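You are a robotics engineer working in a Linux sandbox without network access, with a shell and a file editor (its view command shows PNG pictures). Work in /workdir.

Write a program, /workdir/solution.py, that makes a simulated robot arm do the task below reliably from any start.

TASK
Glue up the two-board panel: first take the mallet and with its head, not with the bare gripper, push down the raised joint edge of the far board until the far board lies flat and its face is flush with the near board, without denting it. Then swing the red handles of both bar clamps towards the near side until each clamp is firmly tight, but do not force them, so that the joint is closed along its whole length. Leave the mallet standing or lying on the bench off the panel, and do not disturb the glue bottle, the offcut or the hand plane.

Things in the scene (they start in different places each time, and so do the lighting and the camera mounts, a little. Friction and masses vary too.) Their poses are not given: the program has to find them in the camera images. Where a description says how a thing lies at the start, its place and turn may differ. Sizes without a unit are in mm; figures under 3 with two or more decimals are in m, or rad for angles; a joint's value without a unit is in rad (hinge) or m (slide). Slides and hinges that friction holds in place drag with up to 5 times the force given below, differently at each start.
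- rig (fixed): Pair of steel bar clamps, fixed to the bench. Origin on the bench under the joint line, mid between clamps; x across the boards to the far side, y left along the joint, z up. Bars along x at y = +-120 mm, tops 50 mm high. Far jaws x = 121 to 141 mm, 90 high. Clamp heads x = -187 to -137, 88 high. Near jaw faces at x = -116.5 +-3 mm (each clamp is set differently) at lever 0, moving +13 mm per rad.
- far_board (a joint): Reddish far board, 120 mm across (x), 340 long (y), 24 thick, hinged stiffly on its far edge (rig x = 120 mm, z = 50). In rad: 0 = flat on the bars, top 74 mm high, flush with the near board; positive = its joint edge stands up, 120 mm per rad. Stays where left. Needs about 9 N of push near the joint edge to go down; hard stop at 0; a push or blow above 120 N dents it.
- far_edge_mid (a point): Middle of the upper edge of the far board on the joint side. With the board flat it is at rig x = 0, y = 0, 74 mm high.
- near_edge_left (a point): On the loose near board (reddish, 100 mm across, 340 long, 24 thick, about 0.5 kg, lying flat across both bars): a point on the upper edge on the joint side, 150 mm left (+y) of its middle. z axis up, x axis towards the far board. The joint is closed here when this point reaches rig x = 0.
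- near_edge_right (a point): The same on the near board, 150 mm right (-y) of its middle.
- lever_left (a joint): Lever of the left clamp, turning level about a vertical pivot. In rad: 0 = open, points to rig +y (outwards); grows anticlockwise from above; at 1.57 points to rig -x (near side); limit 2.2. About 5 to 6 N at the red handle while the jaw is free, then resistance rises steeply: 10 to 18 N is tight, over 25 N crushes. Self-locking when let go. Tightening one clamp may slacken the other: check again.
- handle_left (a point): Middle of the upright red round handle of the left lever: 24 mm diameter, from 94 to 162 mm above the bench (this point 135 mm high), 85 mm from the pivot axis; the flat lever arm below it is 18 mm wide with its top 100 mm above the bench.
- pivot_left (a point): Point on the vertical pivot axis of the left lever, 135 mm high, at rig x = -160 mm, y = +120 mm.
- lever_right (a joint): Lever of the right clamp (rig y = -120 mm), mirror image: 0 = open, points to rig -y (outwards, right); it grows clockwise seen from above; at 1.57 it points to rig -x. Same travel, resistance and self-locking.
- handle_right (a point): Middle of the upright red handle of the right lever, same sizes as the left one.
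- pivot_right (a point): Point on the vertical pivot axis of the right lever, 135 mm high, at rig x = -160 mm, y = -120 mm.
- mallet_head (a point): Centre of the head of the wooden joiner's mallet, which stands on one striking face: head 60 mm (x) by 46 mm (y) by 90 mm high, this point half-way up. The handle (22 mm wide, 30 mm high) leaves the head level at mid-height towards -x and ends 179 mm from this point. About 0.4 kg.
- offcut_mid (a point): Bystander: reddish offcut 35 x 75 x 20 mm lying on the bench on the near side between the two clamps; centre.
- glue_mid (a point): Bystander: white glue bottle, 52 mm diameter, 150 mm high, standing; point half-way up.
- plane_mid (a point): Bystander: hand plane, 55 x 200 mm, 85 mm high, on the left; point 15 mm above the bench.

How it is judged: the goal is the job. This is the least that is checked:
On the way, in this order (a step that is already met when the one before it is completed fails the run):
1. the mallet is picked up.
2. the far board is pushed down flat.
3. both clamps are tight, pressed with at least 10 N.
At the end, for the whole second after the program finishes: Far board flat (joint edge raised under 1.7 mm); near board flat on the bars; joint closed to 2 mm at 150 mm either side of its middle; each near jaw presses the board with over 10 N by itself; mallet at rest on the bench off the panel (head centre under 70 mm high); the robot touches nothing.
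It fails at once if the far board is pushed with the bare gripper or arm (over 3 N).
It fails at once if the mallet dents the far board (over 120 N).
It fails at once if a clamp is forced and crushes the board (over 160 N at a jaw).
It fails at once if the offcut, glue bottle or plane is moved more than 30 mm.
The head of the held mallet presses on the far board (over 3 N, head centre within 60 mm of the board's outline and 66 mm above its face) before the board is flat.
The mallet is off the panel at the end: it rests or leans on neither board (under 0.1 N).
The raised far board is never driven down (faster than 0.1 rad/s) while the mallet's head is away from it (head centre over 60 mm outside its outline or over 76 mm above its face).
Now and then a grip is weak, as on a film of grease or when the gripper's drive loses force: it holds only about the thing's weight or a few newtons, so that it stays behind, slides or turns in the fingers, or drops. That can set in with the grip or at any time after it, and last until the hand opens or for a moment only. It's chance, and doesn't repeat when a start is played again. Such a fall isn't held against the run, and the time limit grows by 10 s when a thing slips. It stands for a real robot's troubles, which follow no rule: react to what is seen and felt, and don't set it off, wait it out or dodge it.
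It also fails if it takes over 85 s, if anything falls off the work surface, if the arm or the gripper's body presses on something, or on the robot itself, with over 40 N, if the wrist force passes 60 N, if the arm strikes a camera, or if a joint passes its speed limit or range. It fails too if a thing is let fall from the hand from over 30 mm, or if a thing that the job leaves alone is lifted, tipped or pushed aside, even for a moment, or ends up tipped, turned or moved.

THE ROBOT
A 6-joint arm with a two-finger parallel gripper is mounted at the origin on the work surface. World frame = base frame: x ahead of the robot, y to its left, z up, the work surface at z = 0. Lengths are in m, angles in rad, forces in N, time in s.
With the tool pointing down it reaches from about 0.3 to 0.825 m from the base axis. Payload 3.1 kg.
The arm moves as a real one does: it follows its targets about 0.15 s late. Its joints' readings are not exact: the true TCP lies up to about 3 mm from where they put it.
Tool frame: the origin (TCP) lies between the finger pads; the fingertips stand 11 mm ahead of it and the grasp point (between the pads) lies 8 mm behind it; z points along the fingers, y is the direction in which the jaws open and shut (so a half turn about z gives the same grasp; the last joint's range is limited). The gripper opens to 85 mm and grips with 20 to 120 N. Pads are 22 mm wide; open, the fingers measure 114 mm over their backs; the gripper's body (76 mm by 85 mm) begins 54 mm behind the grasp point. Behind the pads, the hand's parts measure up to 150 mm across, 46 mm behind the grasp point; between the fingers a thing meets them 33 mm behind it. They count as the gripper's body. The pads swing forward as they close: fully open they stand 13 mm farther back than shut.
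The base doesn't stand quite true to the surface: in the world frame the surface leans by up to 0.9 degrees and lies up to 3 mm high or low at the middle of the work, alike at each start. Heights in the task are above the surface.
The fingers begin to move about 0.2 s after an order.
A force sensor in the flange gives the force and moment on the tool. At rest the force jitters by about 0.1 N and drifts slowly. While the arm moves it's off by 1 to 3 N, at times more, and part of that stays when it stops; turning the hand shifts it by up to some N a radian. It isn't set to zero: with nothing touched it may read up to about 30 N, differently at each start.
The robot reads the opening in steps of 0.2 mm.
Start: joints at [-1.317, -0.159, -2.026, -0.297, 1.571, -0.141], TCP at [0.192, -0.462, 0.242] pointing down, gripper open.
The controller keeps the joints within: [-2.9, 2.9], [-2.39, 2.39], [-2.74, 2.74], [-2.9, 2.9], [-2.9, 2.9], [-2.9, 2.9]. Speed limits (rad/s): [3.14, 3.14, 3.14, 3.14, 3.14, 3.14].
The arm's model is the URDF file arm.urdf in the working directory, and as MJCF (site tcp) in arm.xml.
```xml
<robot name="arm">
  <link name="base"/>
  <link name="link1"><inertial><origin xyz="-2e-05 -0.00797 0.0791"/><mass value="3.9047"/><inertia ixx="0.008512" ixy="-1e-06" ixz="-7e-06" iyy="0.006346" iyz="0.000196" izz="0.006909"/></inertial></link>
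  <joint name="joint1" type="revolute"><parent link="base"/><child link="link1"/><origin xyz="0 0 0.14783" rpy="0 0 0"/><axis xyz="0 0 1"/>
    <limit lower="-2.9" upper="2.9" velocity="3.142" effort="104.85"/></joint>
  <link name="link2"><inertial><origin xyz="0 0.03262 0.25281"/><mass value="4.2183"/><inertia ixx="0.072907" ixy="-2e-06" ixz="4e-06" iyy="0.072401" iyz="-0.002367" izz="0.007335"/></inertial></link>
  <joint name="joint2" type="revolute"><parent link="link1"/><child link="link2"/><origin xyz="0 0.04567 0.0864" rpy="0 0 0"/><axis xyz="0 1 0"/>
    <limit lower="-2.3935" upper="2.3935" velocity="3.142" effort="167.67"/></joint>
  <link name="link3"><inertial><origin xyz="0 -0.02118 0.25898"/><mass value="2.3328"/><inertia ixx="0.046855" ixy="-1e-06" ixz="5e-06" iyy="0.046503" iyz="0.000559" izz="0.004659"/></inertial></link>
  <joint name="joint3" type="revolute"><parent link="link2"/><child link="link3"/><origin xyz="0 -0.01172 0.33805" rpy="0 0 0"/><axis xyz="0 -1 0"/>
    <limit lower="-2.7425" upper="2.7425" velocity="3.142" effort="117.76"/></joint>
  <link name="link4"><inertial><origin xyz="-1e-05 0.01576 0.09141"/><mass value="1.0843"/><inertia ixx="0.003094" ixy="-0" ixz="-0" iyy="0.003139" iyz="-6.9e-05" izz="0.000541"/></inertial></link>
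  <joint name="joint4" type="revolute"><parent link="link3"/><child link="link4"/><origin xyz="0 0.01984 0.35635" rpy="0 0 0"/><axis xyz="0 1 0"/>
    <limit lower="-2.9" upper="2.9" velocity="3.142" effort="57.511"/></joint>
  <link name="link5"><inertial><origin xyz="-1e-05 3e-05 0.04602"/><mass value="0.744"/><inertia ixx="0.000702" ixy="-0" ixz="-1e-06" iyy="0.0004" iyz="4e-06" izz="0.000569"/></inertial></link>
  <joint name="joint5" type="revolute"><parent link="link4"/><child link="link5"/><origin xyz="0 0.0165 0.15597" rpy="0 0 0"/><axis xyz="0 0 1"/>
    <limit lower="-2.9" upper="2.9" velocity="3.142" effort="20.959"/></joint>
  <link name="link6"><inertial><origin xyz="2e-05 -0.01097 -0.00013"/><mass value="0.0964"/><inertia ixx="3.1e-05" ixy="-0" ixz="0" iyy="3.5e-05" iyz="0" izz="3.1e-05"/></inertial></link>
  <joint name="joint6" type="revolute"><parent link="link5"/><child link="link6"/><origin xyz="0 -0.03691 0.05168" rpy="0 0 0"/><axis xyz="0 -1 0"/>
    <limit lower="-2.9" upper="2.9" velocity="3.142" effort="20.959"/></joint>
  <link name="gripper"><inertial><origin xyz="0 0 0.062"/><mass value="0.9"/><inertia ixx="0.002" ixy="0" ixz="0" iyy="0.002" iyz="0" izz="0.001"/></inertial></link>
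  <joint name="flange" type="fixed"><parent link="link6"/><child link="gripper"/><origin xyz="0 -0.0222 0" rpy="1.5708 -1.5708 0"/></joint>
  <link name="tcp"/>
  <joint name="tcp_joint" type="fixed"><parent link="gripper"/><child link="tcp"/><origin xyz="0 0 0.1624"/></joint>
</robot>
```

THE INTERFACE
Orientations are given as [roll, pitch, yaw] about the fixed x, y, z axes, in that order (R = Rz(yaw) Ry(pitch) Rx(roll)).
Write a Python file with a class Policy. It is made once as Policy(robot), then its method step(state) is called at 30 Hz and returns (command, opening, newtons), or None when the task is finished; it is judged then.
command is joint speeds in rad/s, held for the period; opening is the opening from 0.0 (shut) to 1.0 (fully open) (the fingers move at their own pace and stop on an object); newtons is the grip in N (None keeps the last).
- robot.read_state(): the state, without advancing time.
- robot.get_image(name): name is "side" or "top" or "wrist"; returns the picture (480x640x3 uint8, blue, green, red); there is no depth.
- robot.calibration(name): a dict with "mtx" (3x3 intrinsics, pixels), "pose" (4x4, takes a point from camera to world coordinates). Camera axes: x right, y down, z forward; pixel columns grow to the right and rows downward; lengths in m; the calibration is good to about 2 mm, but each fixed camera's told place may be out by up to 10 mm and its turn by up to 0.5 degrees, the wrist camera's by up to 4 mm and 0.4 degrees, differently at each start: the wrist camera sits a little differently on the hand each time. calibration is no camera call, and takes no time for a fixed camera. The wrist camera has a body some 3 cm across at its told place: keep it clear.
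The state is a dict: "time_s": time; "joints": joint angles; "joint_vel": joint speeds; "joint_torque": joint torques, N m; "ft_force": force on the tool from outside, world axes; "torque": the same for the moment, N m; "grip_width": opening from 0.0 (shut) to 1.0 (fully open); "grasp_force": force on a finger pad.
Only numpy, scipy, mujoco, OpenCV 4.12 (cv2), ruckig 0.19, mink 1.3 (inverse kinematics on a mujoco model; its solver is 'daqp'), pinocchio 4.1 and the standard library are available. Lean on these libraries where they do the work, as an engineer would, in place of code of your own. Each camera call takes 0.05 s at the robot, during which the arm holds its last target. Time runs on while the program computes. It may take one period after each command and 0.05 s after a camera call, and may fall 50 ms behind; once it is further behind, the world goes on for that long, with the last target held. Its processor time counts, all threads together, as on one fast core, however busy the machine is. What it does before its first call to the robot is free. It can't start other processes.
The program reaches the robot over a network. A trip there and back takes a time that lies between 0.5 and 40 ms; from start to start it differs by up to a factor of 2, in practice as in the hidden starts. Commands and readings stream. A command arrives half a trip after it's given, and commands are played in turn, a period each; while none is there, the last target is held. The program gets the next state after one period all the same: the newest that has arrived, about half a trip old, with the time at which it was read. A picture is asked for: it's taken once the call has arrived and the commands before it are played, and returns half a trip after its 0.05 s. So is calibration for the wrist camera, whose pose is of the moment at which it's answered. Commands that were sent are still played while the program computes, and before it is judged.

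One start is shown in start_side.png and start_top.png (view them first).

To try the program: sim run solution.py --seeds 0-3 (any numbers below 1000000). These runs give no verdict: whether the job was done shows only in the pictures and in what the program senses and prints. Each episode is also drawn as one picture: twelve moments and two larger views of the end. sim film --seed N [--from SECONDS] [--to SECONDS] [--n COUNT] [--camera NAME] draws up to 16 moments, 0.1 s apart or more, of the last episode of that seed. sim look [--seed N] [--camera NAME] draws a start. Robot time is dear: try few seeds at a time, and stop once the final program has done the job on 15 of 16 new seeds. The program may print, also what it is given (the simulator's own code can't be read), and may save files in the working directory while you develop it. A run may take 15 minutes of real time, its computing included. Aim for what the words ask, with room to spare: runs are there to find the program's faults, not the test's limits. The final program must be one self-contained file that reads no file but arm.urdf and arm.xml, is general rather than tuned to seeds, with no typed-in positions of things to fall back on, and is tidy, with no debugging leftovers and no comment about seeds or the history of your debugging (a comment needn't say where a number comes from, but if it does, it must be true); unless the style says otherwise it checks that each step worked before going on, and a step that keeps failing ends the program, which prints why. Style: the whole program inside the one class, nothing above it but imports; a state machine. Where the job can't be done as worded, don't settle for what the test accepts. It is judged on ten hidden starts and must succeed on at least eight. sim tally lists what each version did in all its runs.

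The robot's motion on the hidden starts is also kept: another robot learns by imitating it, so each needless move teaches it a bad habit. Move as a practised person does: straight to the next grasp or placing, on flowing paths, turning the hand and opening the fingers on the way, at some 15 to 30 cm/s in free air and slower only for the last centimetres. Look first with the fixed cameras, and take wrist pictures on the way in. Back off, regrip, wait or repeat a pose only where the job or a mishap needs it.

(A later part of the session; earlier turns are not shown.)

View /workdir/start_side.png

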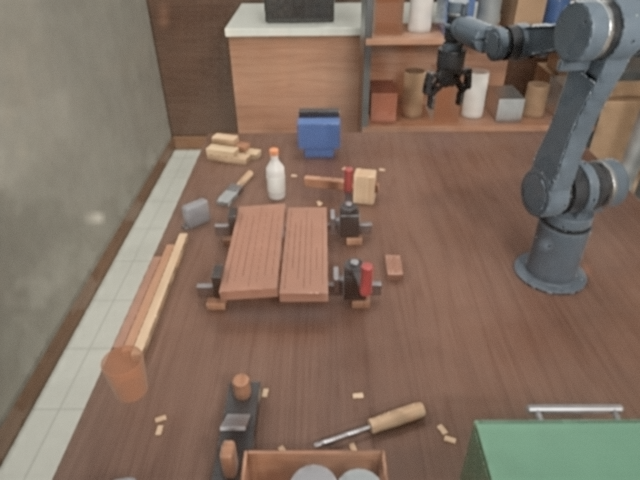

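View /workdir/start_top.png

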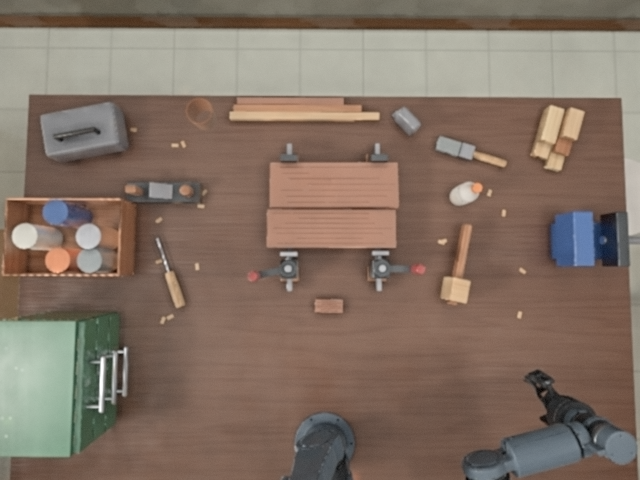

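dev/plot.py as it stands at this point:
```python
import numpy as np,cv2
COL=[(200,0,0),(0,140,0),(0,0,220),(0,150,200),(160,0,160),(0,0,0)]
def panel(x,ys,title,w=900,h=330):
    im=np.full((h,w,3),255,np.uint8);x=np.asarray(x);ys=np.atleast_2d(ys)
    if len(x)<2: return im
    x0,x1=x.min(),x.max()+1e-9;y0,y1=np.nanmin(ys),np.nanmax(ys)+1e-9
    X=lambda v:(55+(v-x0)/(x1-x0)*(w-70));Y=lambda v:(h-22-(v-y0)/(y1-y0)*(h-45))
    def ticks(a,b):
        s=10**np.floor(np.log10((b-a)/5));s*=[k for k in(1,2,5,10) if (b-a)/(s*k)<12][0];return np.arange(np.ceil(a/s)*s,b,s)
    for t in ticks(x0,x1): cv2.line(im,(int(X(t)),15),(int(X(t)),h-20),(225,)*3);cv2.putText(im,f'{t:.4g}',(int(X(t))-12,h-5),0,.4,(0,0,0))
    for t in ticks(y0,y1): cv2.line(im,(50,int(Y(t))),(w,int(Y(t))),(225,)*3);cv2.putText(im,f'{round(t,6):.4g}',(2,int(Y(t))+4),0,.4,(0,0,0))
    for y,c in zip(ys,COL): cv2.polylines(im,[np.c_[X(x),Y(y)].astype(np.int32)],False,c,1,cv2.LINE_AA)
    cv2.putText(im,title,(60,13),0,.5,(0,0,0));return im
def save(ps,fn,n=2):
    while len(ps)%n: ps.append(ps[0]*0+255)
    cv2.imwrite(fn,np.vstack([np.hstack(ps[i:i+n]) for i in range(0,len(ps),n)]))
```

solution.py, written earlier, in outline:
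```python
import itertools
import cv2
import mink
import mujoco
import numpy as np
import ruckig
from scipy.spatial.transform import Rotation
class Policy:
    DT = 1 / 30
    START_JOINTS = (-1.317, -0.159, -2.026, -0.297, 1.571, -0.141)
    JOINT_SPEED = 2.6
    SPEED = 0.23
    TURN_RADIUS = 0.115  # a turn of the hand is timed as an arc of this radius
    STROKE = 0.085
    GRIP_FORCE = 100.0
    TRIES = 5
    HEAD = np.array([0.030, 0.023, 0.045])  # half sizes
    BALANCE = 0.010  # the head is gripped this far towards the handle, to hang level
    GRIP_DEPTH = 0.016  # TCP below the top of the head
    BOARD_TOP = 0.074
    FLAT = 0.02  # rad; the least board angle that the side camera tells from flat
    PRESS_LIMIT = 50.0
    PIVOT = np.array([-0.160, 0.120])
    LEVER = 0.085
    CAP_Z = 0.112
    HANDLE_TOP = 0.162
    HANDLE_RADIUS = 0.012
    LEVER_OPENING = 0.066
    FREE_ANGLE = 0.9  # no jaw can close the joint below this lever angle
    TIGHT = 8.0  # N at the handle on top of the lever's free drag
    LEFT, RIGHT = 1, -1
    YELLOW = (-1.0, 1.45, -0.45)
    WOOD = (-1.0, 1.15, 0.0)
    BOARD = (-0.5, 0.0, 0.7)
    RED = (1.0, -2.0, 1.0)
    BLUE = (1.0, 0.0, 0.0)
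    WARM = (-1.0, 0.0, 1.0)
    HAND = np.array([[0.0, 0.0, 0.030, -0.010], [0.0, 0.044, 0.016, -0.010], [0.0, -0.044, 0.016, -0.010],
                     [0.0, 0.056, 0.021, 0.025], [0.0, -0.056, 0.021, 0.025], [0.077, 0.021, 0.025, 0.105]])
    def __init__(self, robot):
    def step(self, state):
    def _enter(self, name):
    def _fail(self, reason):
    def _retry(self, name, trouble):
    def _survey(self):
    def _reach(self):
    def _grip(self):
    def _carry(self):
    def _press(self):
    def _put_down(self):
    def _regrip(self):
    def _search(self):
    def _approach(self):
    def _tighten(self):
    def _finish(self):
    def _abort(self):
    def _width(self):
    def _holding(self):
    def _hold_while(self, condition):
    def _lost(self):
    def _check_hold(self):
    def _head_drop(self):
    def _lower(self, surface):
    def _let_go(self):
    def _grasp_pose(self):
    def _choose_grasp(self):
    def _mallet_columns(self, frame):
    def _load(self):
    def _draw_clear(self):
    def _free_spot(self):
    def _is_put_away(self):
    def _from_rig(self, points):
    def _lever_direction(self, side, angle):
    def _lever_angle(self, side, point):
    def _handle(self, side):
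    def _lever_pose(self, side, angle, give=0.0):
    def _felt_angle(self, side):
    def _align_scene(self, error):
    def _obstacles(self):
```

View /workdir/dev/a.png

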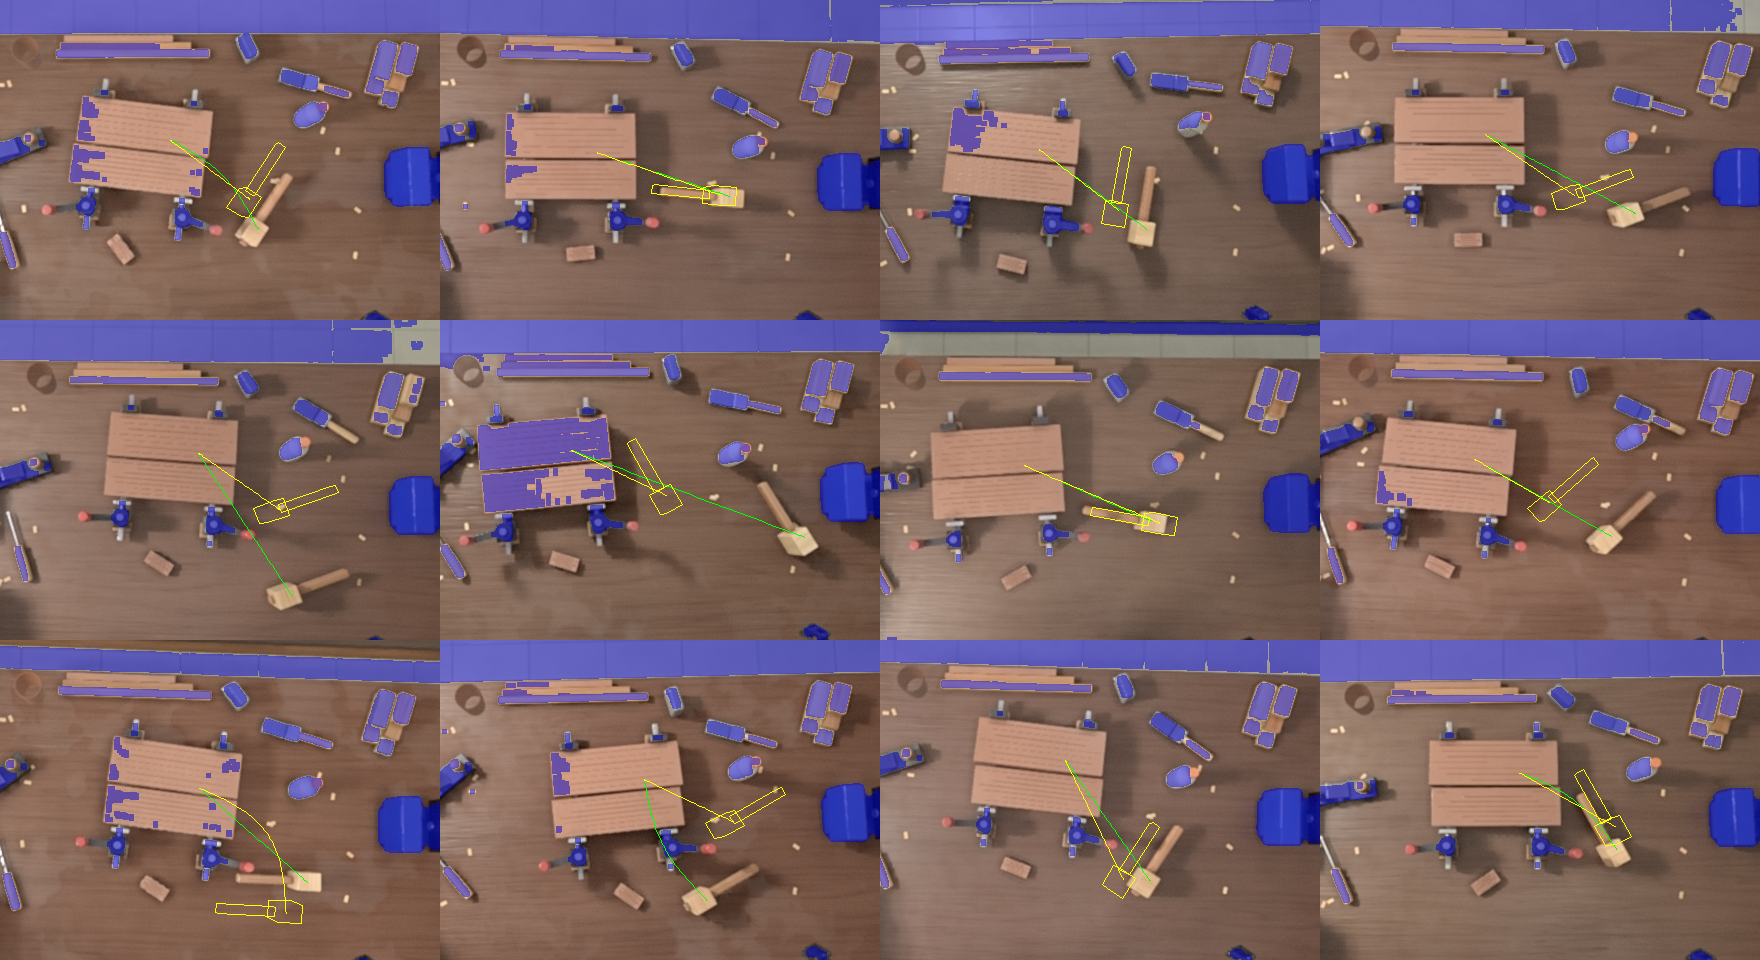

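```bash
cd /workdir; sed -i 's/BALANCE = 0.010  # .*/BALANCE = 0.015  # the head is gripped this far towards the handle, near the balance point/' solution.py
cat > dev/wrap.py <<'E'

import pickle as _p, os as _o
_Base = Policy
class Policy(_Base):
    def __init__(s, robot):
        s.log=[];s.pics=[];s.notes=[];s.now={'time_s':0}
        class R:
            calibration=staticmethod(robot.calibration);read_state=staticmethod(robot.read_state)
            @staticmethod
            def get_image(n):
                im=robot.get_image(n);s.pics.append(dict(name=n,image=im,t=s.now['time_s'],state=s.state,tool=s.tool,cam={k:v.copy() for k,v in s.cameras[n].items()}));return im
        super().__init__(R)
    def note(s,*a): s.notes.append(' '.join(str(np.round(x,4)) if not isinstance(x,str) else x for x in a))
    def _enter(s,n): s.note(f"[{s.now['time_s']:.1f}]",n);super()._enter(n)
    def _check_hold(s): r=super()._check_hold();s.note('hold',r);return r
    def _measure_board(s,v): r=super()._measure_board(v);s.note('board',s.boards[0],'->',r,'dz',s.tool[2,3]-s.bench-s.BOARD_TOP-s._head_drop());return r
    def _fit_mallet(s,v,f,*a):
        r=super()._fit_mallet(v,f,*a)
        if s.state!='survey' and a[0]!=.03: s.note('fit',r[0][:3,3],r[1])
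        return r
    def _settled_mallet(s,v,f): r=super()._settled_mallet(v,f);s.note('settled',*([r[:3,3],r[2,:3]] if r is not None else ['none']));return r
    def _refine_lever(s,w,side):
        a,p=s.angle[side],s.pivot[side];r=super()._refine_lever(w,side);s.note('lever',r*1,a,s.angle[side],s.pivot[side]-p,s.handle_top[side]);return r
    def inject(s,out): return out
    def step(s, st):
        out=super().step(st)
        if out is not None: out=s.inject(out)
        s.log.append(dict(st,T=s.tool,pose=s.pose.copy(),tag=s.state,side=s.side,ang=s._felt_angle(s.side) if s.state=='tighten' else 0))
        if out is None or len(s.log)%300==0 and st['time_s']>40:
            if not hasattr(s,'fn'): s.fn=f"dev/r_{int(abs(s.pics[0]['cam']['pose'][0,3])*1e6)%1000:03d}.pkl"
            _p.dump((s.log,s.pics),open(s.fn,'wb'))
            if out is None: print(s.fn,'drag',s.drag.values(),' | '.join(s.notes))
        return out
E
cat > dev/show.py <<'E'
import pickle,sys;sys.path.insert(0,'dev')
from plot import *
ps=[]
for n in sys.argv[1:]:
    L,P=pickle.load(open(f'dev/r_{n}.pkl','rb'))
    A=lambda k:np.array([l[k] for l in L]);t=A('time_s');F=A('ft_force');T=A('T');tag=A('tag');F=F-F[0]
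    v=np.linalg.norm(np.diff(T[:,:3,3],axis=0),axis=1)/np.maximum(np.diff(t),1e-3)
    ps+=[panel(t,[*F.T,np.minimum(2*A('grasp_force'),30)],n+' F xyz, pad'),panel(t[1:],[v,T[1:,2,3],A('grip_width')[1:]*.085],'speed, z, width')]
save(ps,'dev/a.png')
E
cat solution.py dev/wrap.py > dev/t.py; sim run dev/t.py --seeds 0-1
```

```text
seed 0: ran (26.16 s)
  peaks (forces smoothed over 0.04 s; joint_speed as a share of its limit): {'wrist_N': 19.82, 'joint_speed': 0.62}
  printed:
    done: the far board is flat and both clamps are tight
    dev/r_066.pkl drag dict_values([np.float64(6.551963612437248), np.float64(6.906168758869171)]) [0.0] survey | [0.0] reach | fit [ 0.4074 -0.2445  0.0425] 0.6935 | [1.6] grip | [2.9] carry | hold [0.0026 0.0353] | [5.0] press | board 0.0786 -> 0.0098 dz -0.0024 | [6.5] put_down | hold [0.0021 0.0128] | [9.6] approach | lever 1 0.245 0.2334 [-0.0005 -0.0067] 0.1556 | [11.8] tighten | [14.6] approach | lever 1 0.25 0.2562 [-0.0007 -0.0034] 0.1612 | [17.4] tighten | [20.3] approach | lever 1 1.3492 1.2664 [ 0.     -0.0005] 0.1547 | [22.8] tighten | [24.1] finish
seed 1: ran (30.53 s)
  peaks (forces smoothed over 0.04 s; joint_speed as a share of its limit): {'wrist_N': 21.41, 'joint_speed': 0.58}
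  printed:
    5.8 s: the mallet shifted in the fingers; next: regrip
    done: the far board is flat and both clamps are tight
    dev/r_661.pkl drag dict_values([np.float64(6.665177643299103), np.float64(7.185742110013962)]) [0.0] survey | [0.0] reach | fit [ 0.4043 -0.2632  0.0429] 0.717 | [1.5] grip | [2.9] carry | hold [0.0049 0.1772] | [5.8] regrip | fit [0.6045 0.0051 0.1174] 0.8504 | [7.0] grip | [8.5] carry | hold [0.0029 0.0322] | [9.6] press | board 0.0658 -> 0.0082 dz -0.0017 | [10.8] put_down | hold [0.0049 0.0078] | [13.8] approach | lever 1 0.0126 0.0111 [-0.0046 -0.0061] 0.1543 | [16.3] tighten | [19.4] approach | lever 1 0.0977 0.1074 [ 0.0033 -0.003 ] 0.1569 | [22.2] tighten | [24.7] approach | lever 1 1.4265 1.3979 [0.0029 0.0013] 0.1527 | [27.3] tighten | [28.4] finish
seed 0 drawn, picture: /workdir/pics/film_15_0.png
seed 1 drawn, picture: /workdir/pics/film_15_1.png
2 run
```

```bash
cd /workdir; python3 dev/show.py 066 661; cat > dev/pics.py <<'E'
import pickle,sys,cv2,numpy as np
ims=[]
for n in sys.argv[1:]:
    L,P=pickle.load(open(f'dev/r_{n}.pkl','rb'))
    for p in P[2:]:
        im=cv2.resize(p['image'],None,fx=.6,fy=.6);cv2.putText(im,f"{n} {p['state']} {p['t']:.1f}",(5,15),0,.5,(0,255,255));ims.append(im)
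while len(ims)%5: ims.append(ims[0]*0)
cv2.imwrite('dev/b.png',np.vstack([np.hstack(ims[i:i+5]) for i in range(0,len(ims),5)]))
E
python3 dev/pics.py 066 661
```

View /workdir/dev/a.png

View /workdir/dev/b.png

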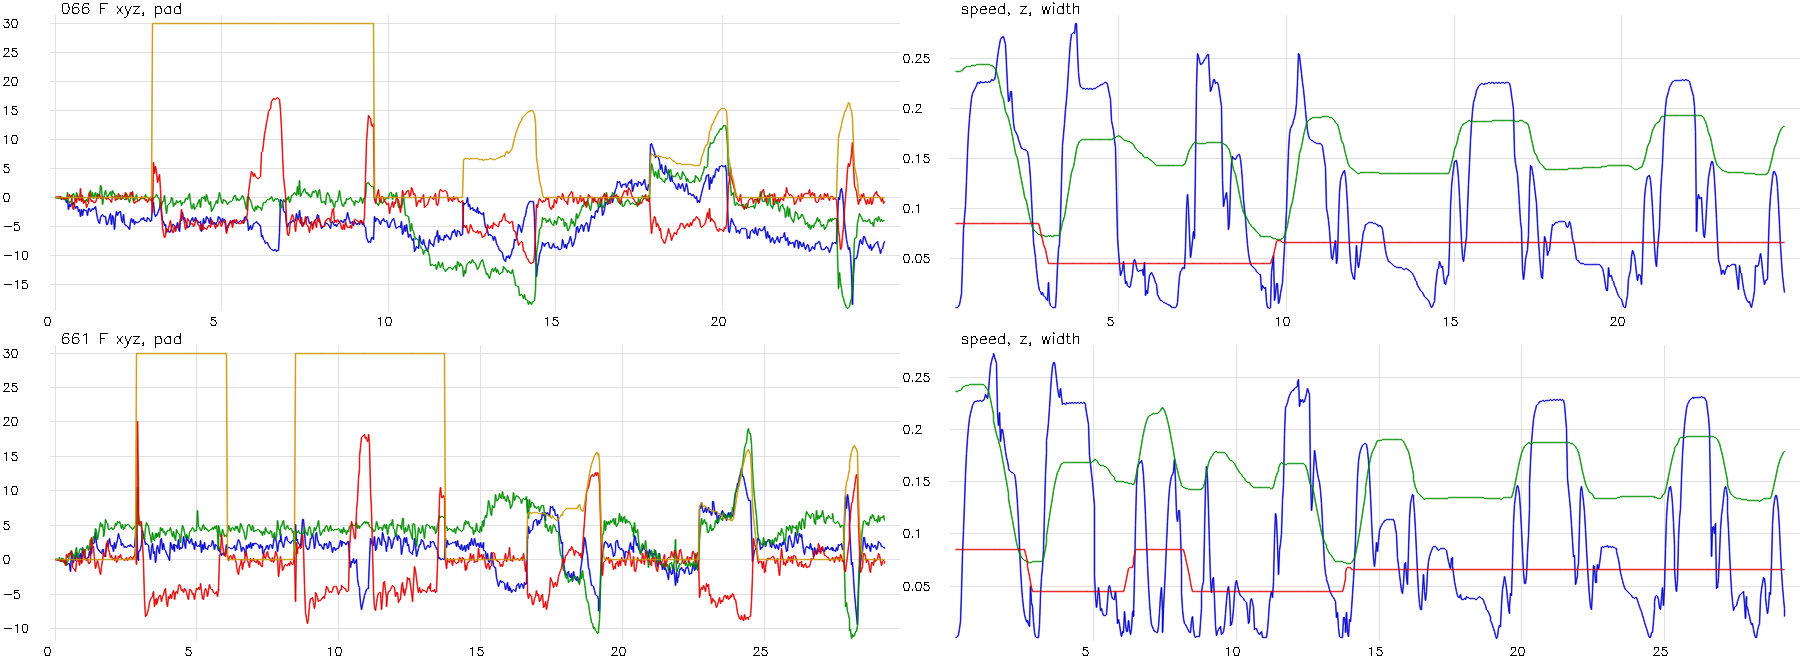

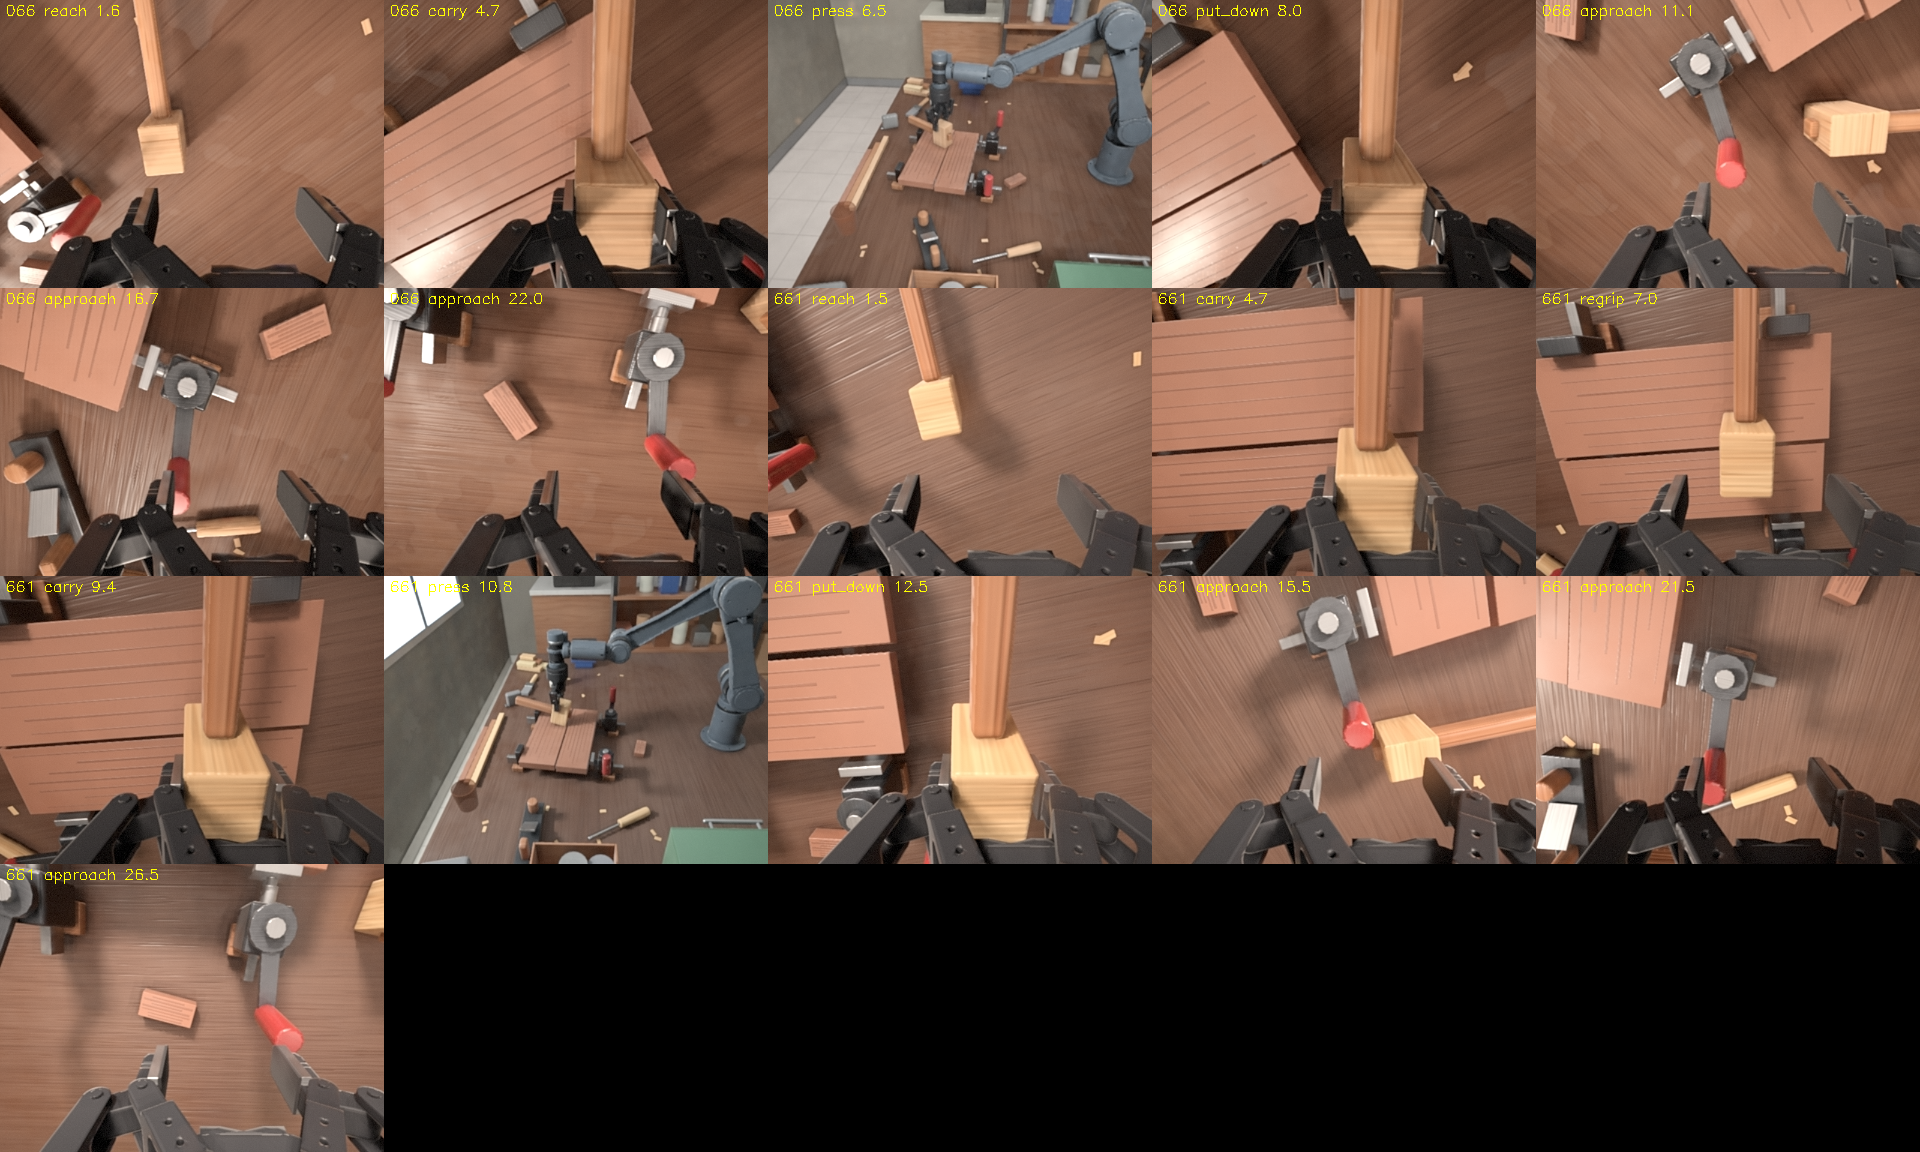

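```bash
cd /workdir; cat > dev/m6.py <<'E'
import pickle,sys,cv2,numpy as np
sys.path.insert(0,'.')
from solution import Policy
np.set_printoptions(precision=4,suppress=True,linewidth=190)
p=Policy(None)
L,P=pickle.load(open('dev/e0.pkl','rb'))
def tex(im):
    g=im[...,1].astype(np.float32);return np.log(cv2.GaussianBlur(g,(0,0),1.2)+10)-np.log(cv2.GaussianBlur(g,(0,0),6)+10)
def cmp(a,b):
    t=tex(a)[230:400,370:430];r=cv2.matchTemplate(tex(b)[190:440,360:440],t,cv2.TM_CCOEFF_NORMED);_,m,_,l=cv2.minMaxLoc(r);return round(m,2),l[0]-10,l[1]-40
W=[x for x in P if x['name']=='wrist' and x['tag'] in('grip','lift','carry','hold')]
print([cmp(W[0]['image'],w['image']) for w in W])
out=[]
for n in('066','661'):
    L2,P2=pickle.load(open(f'dev/r_{n}.pkl','rb'))
    W=[x for x in P2 if x['state'] in('carry','put_down')];print([cmp(W[-1]['image'],w['image']) for w in W])
    top,side=[dict(x['cam'],image=x['image']) for x in P2[:2]];p._find_rig(top);p._find_boards(side)
    v=[dict(x['cam'],image=x['image']) for x in P2 if x['state']=='press'][0];a=p._measure_board(v);print(p.boards,a)
    A=lambda k:np.array([l[k] for l in L2]);m=A('tag')=='press';z=A('T')[m,2,3];f=A('ft_force')[m,2];f-=np.median(f[:8]);print(np.c_[z*1e3,f][f>2].T.round(1))
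    for vv,b in((side,p.boards),(v,np.r_[a,p.boards[1:]])):
        im=cv2.resize(vv['image'],None,fx=5,fy=5,interpolation=cv2.INTER_CUBIC);parts=p._boards(b);i,j,s,_=p._outline(vv,parts);px=p._project(vv,np.vstack(parts))
        for q in px[i]*(1-s)+px[j]*s: cv2.circle(im,(int((q[0]+.5)*5),int((q[1]+.5)*5)),1,(0,255,0),-1)
        c=px.mean(0)*5;out.append(im[int(c[1])-330:int(c[1])+330,int(c[0])-400:int(c[0])+400])
cv2.imwrite('dev/a.png',np.vstack([np.hstack(out[:2]),np.hstack(out[2:])]))
p._find_rig(P[0]);p._find_boards(P[1]);print(p.boards[0],[p._measure_board(v) for v in P[2:] if v['name']=='side'])
E
python3 dev/m6.py
```

View /workdir/dev/a.png

```text
[(1.0, 0, 0), (0.98, 0, 0), (0.95, 0, 0), (0.92, 0, 1)]
[(0.63, 0, 0), (1.0, 0, 0)]
[ 0.0786 -0.0028  0.0049  0.0043  0.6232  0.0373  0.0402 -0.0069  0.0021 -0.1243] 0.009776919194616523
[[151.3 151.3 151.  150.2 149.2 148.  146.9 146.  145.1 144.3 143.5 143.1 143.1 143.1 143.1 143.1 143.1 143.1 143.1 143.1]
 [  5.    7.6   8.6   8.4   7.9   8.2   7.7   7.6   7.5   7.4   7.8  11.8  12.1  13.4  14.9  15.9  17.1  17.8  18.9  19.5]]
[(0.67, -4, 0), (0.75, -1, -1), (1.0, 0, 0)]
[ 0.0658 -0.0025  0.0019 -0.0039  0.6061  0.072   0.0497 -0.0079  0.0009 -0.1215] 0.00815052319941164
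[[149.7 149.8 149.7 148.9 147.8 146.5 145.4 144.4 144.3 144.3 144.3 144.3 144.3]
 [  6.1   8.3  10.1   9.3   8.7   7.6   7.7  11.7  13.2  16.3  17.7  19.5  20.8]]
0.07624693394042895 [np.float64(-0.0033419885469503463), np.float64(-0.0019171200428624957), np.float64(-0.0038579623445215276)]
```

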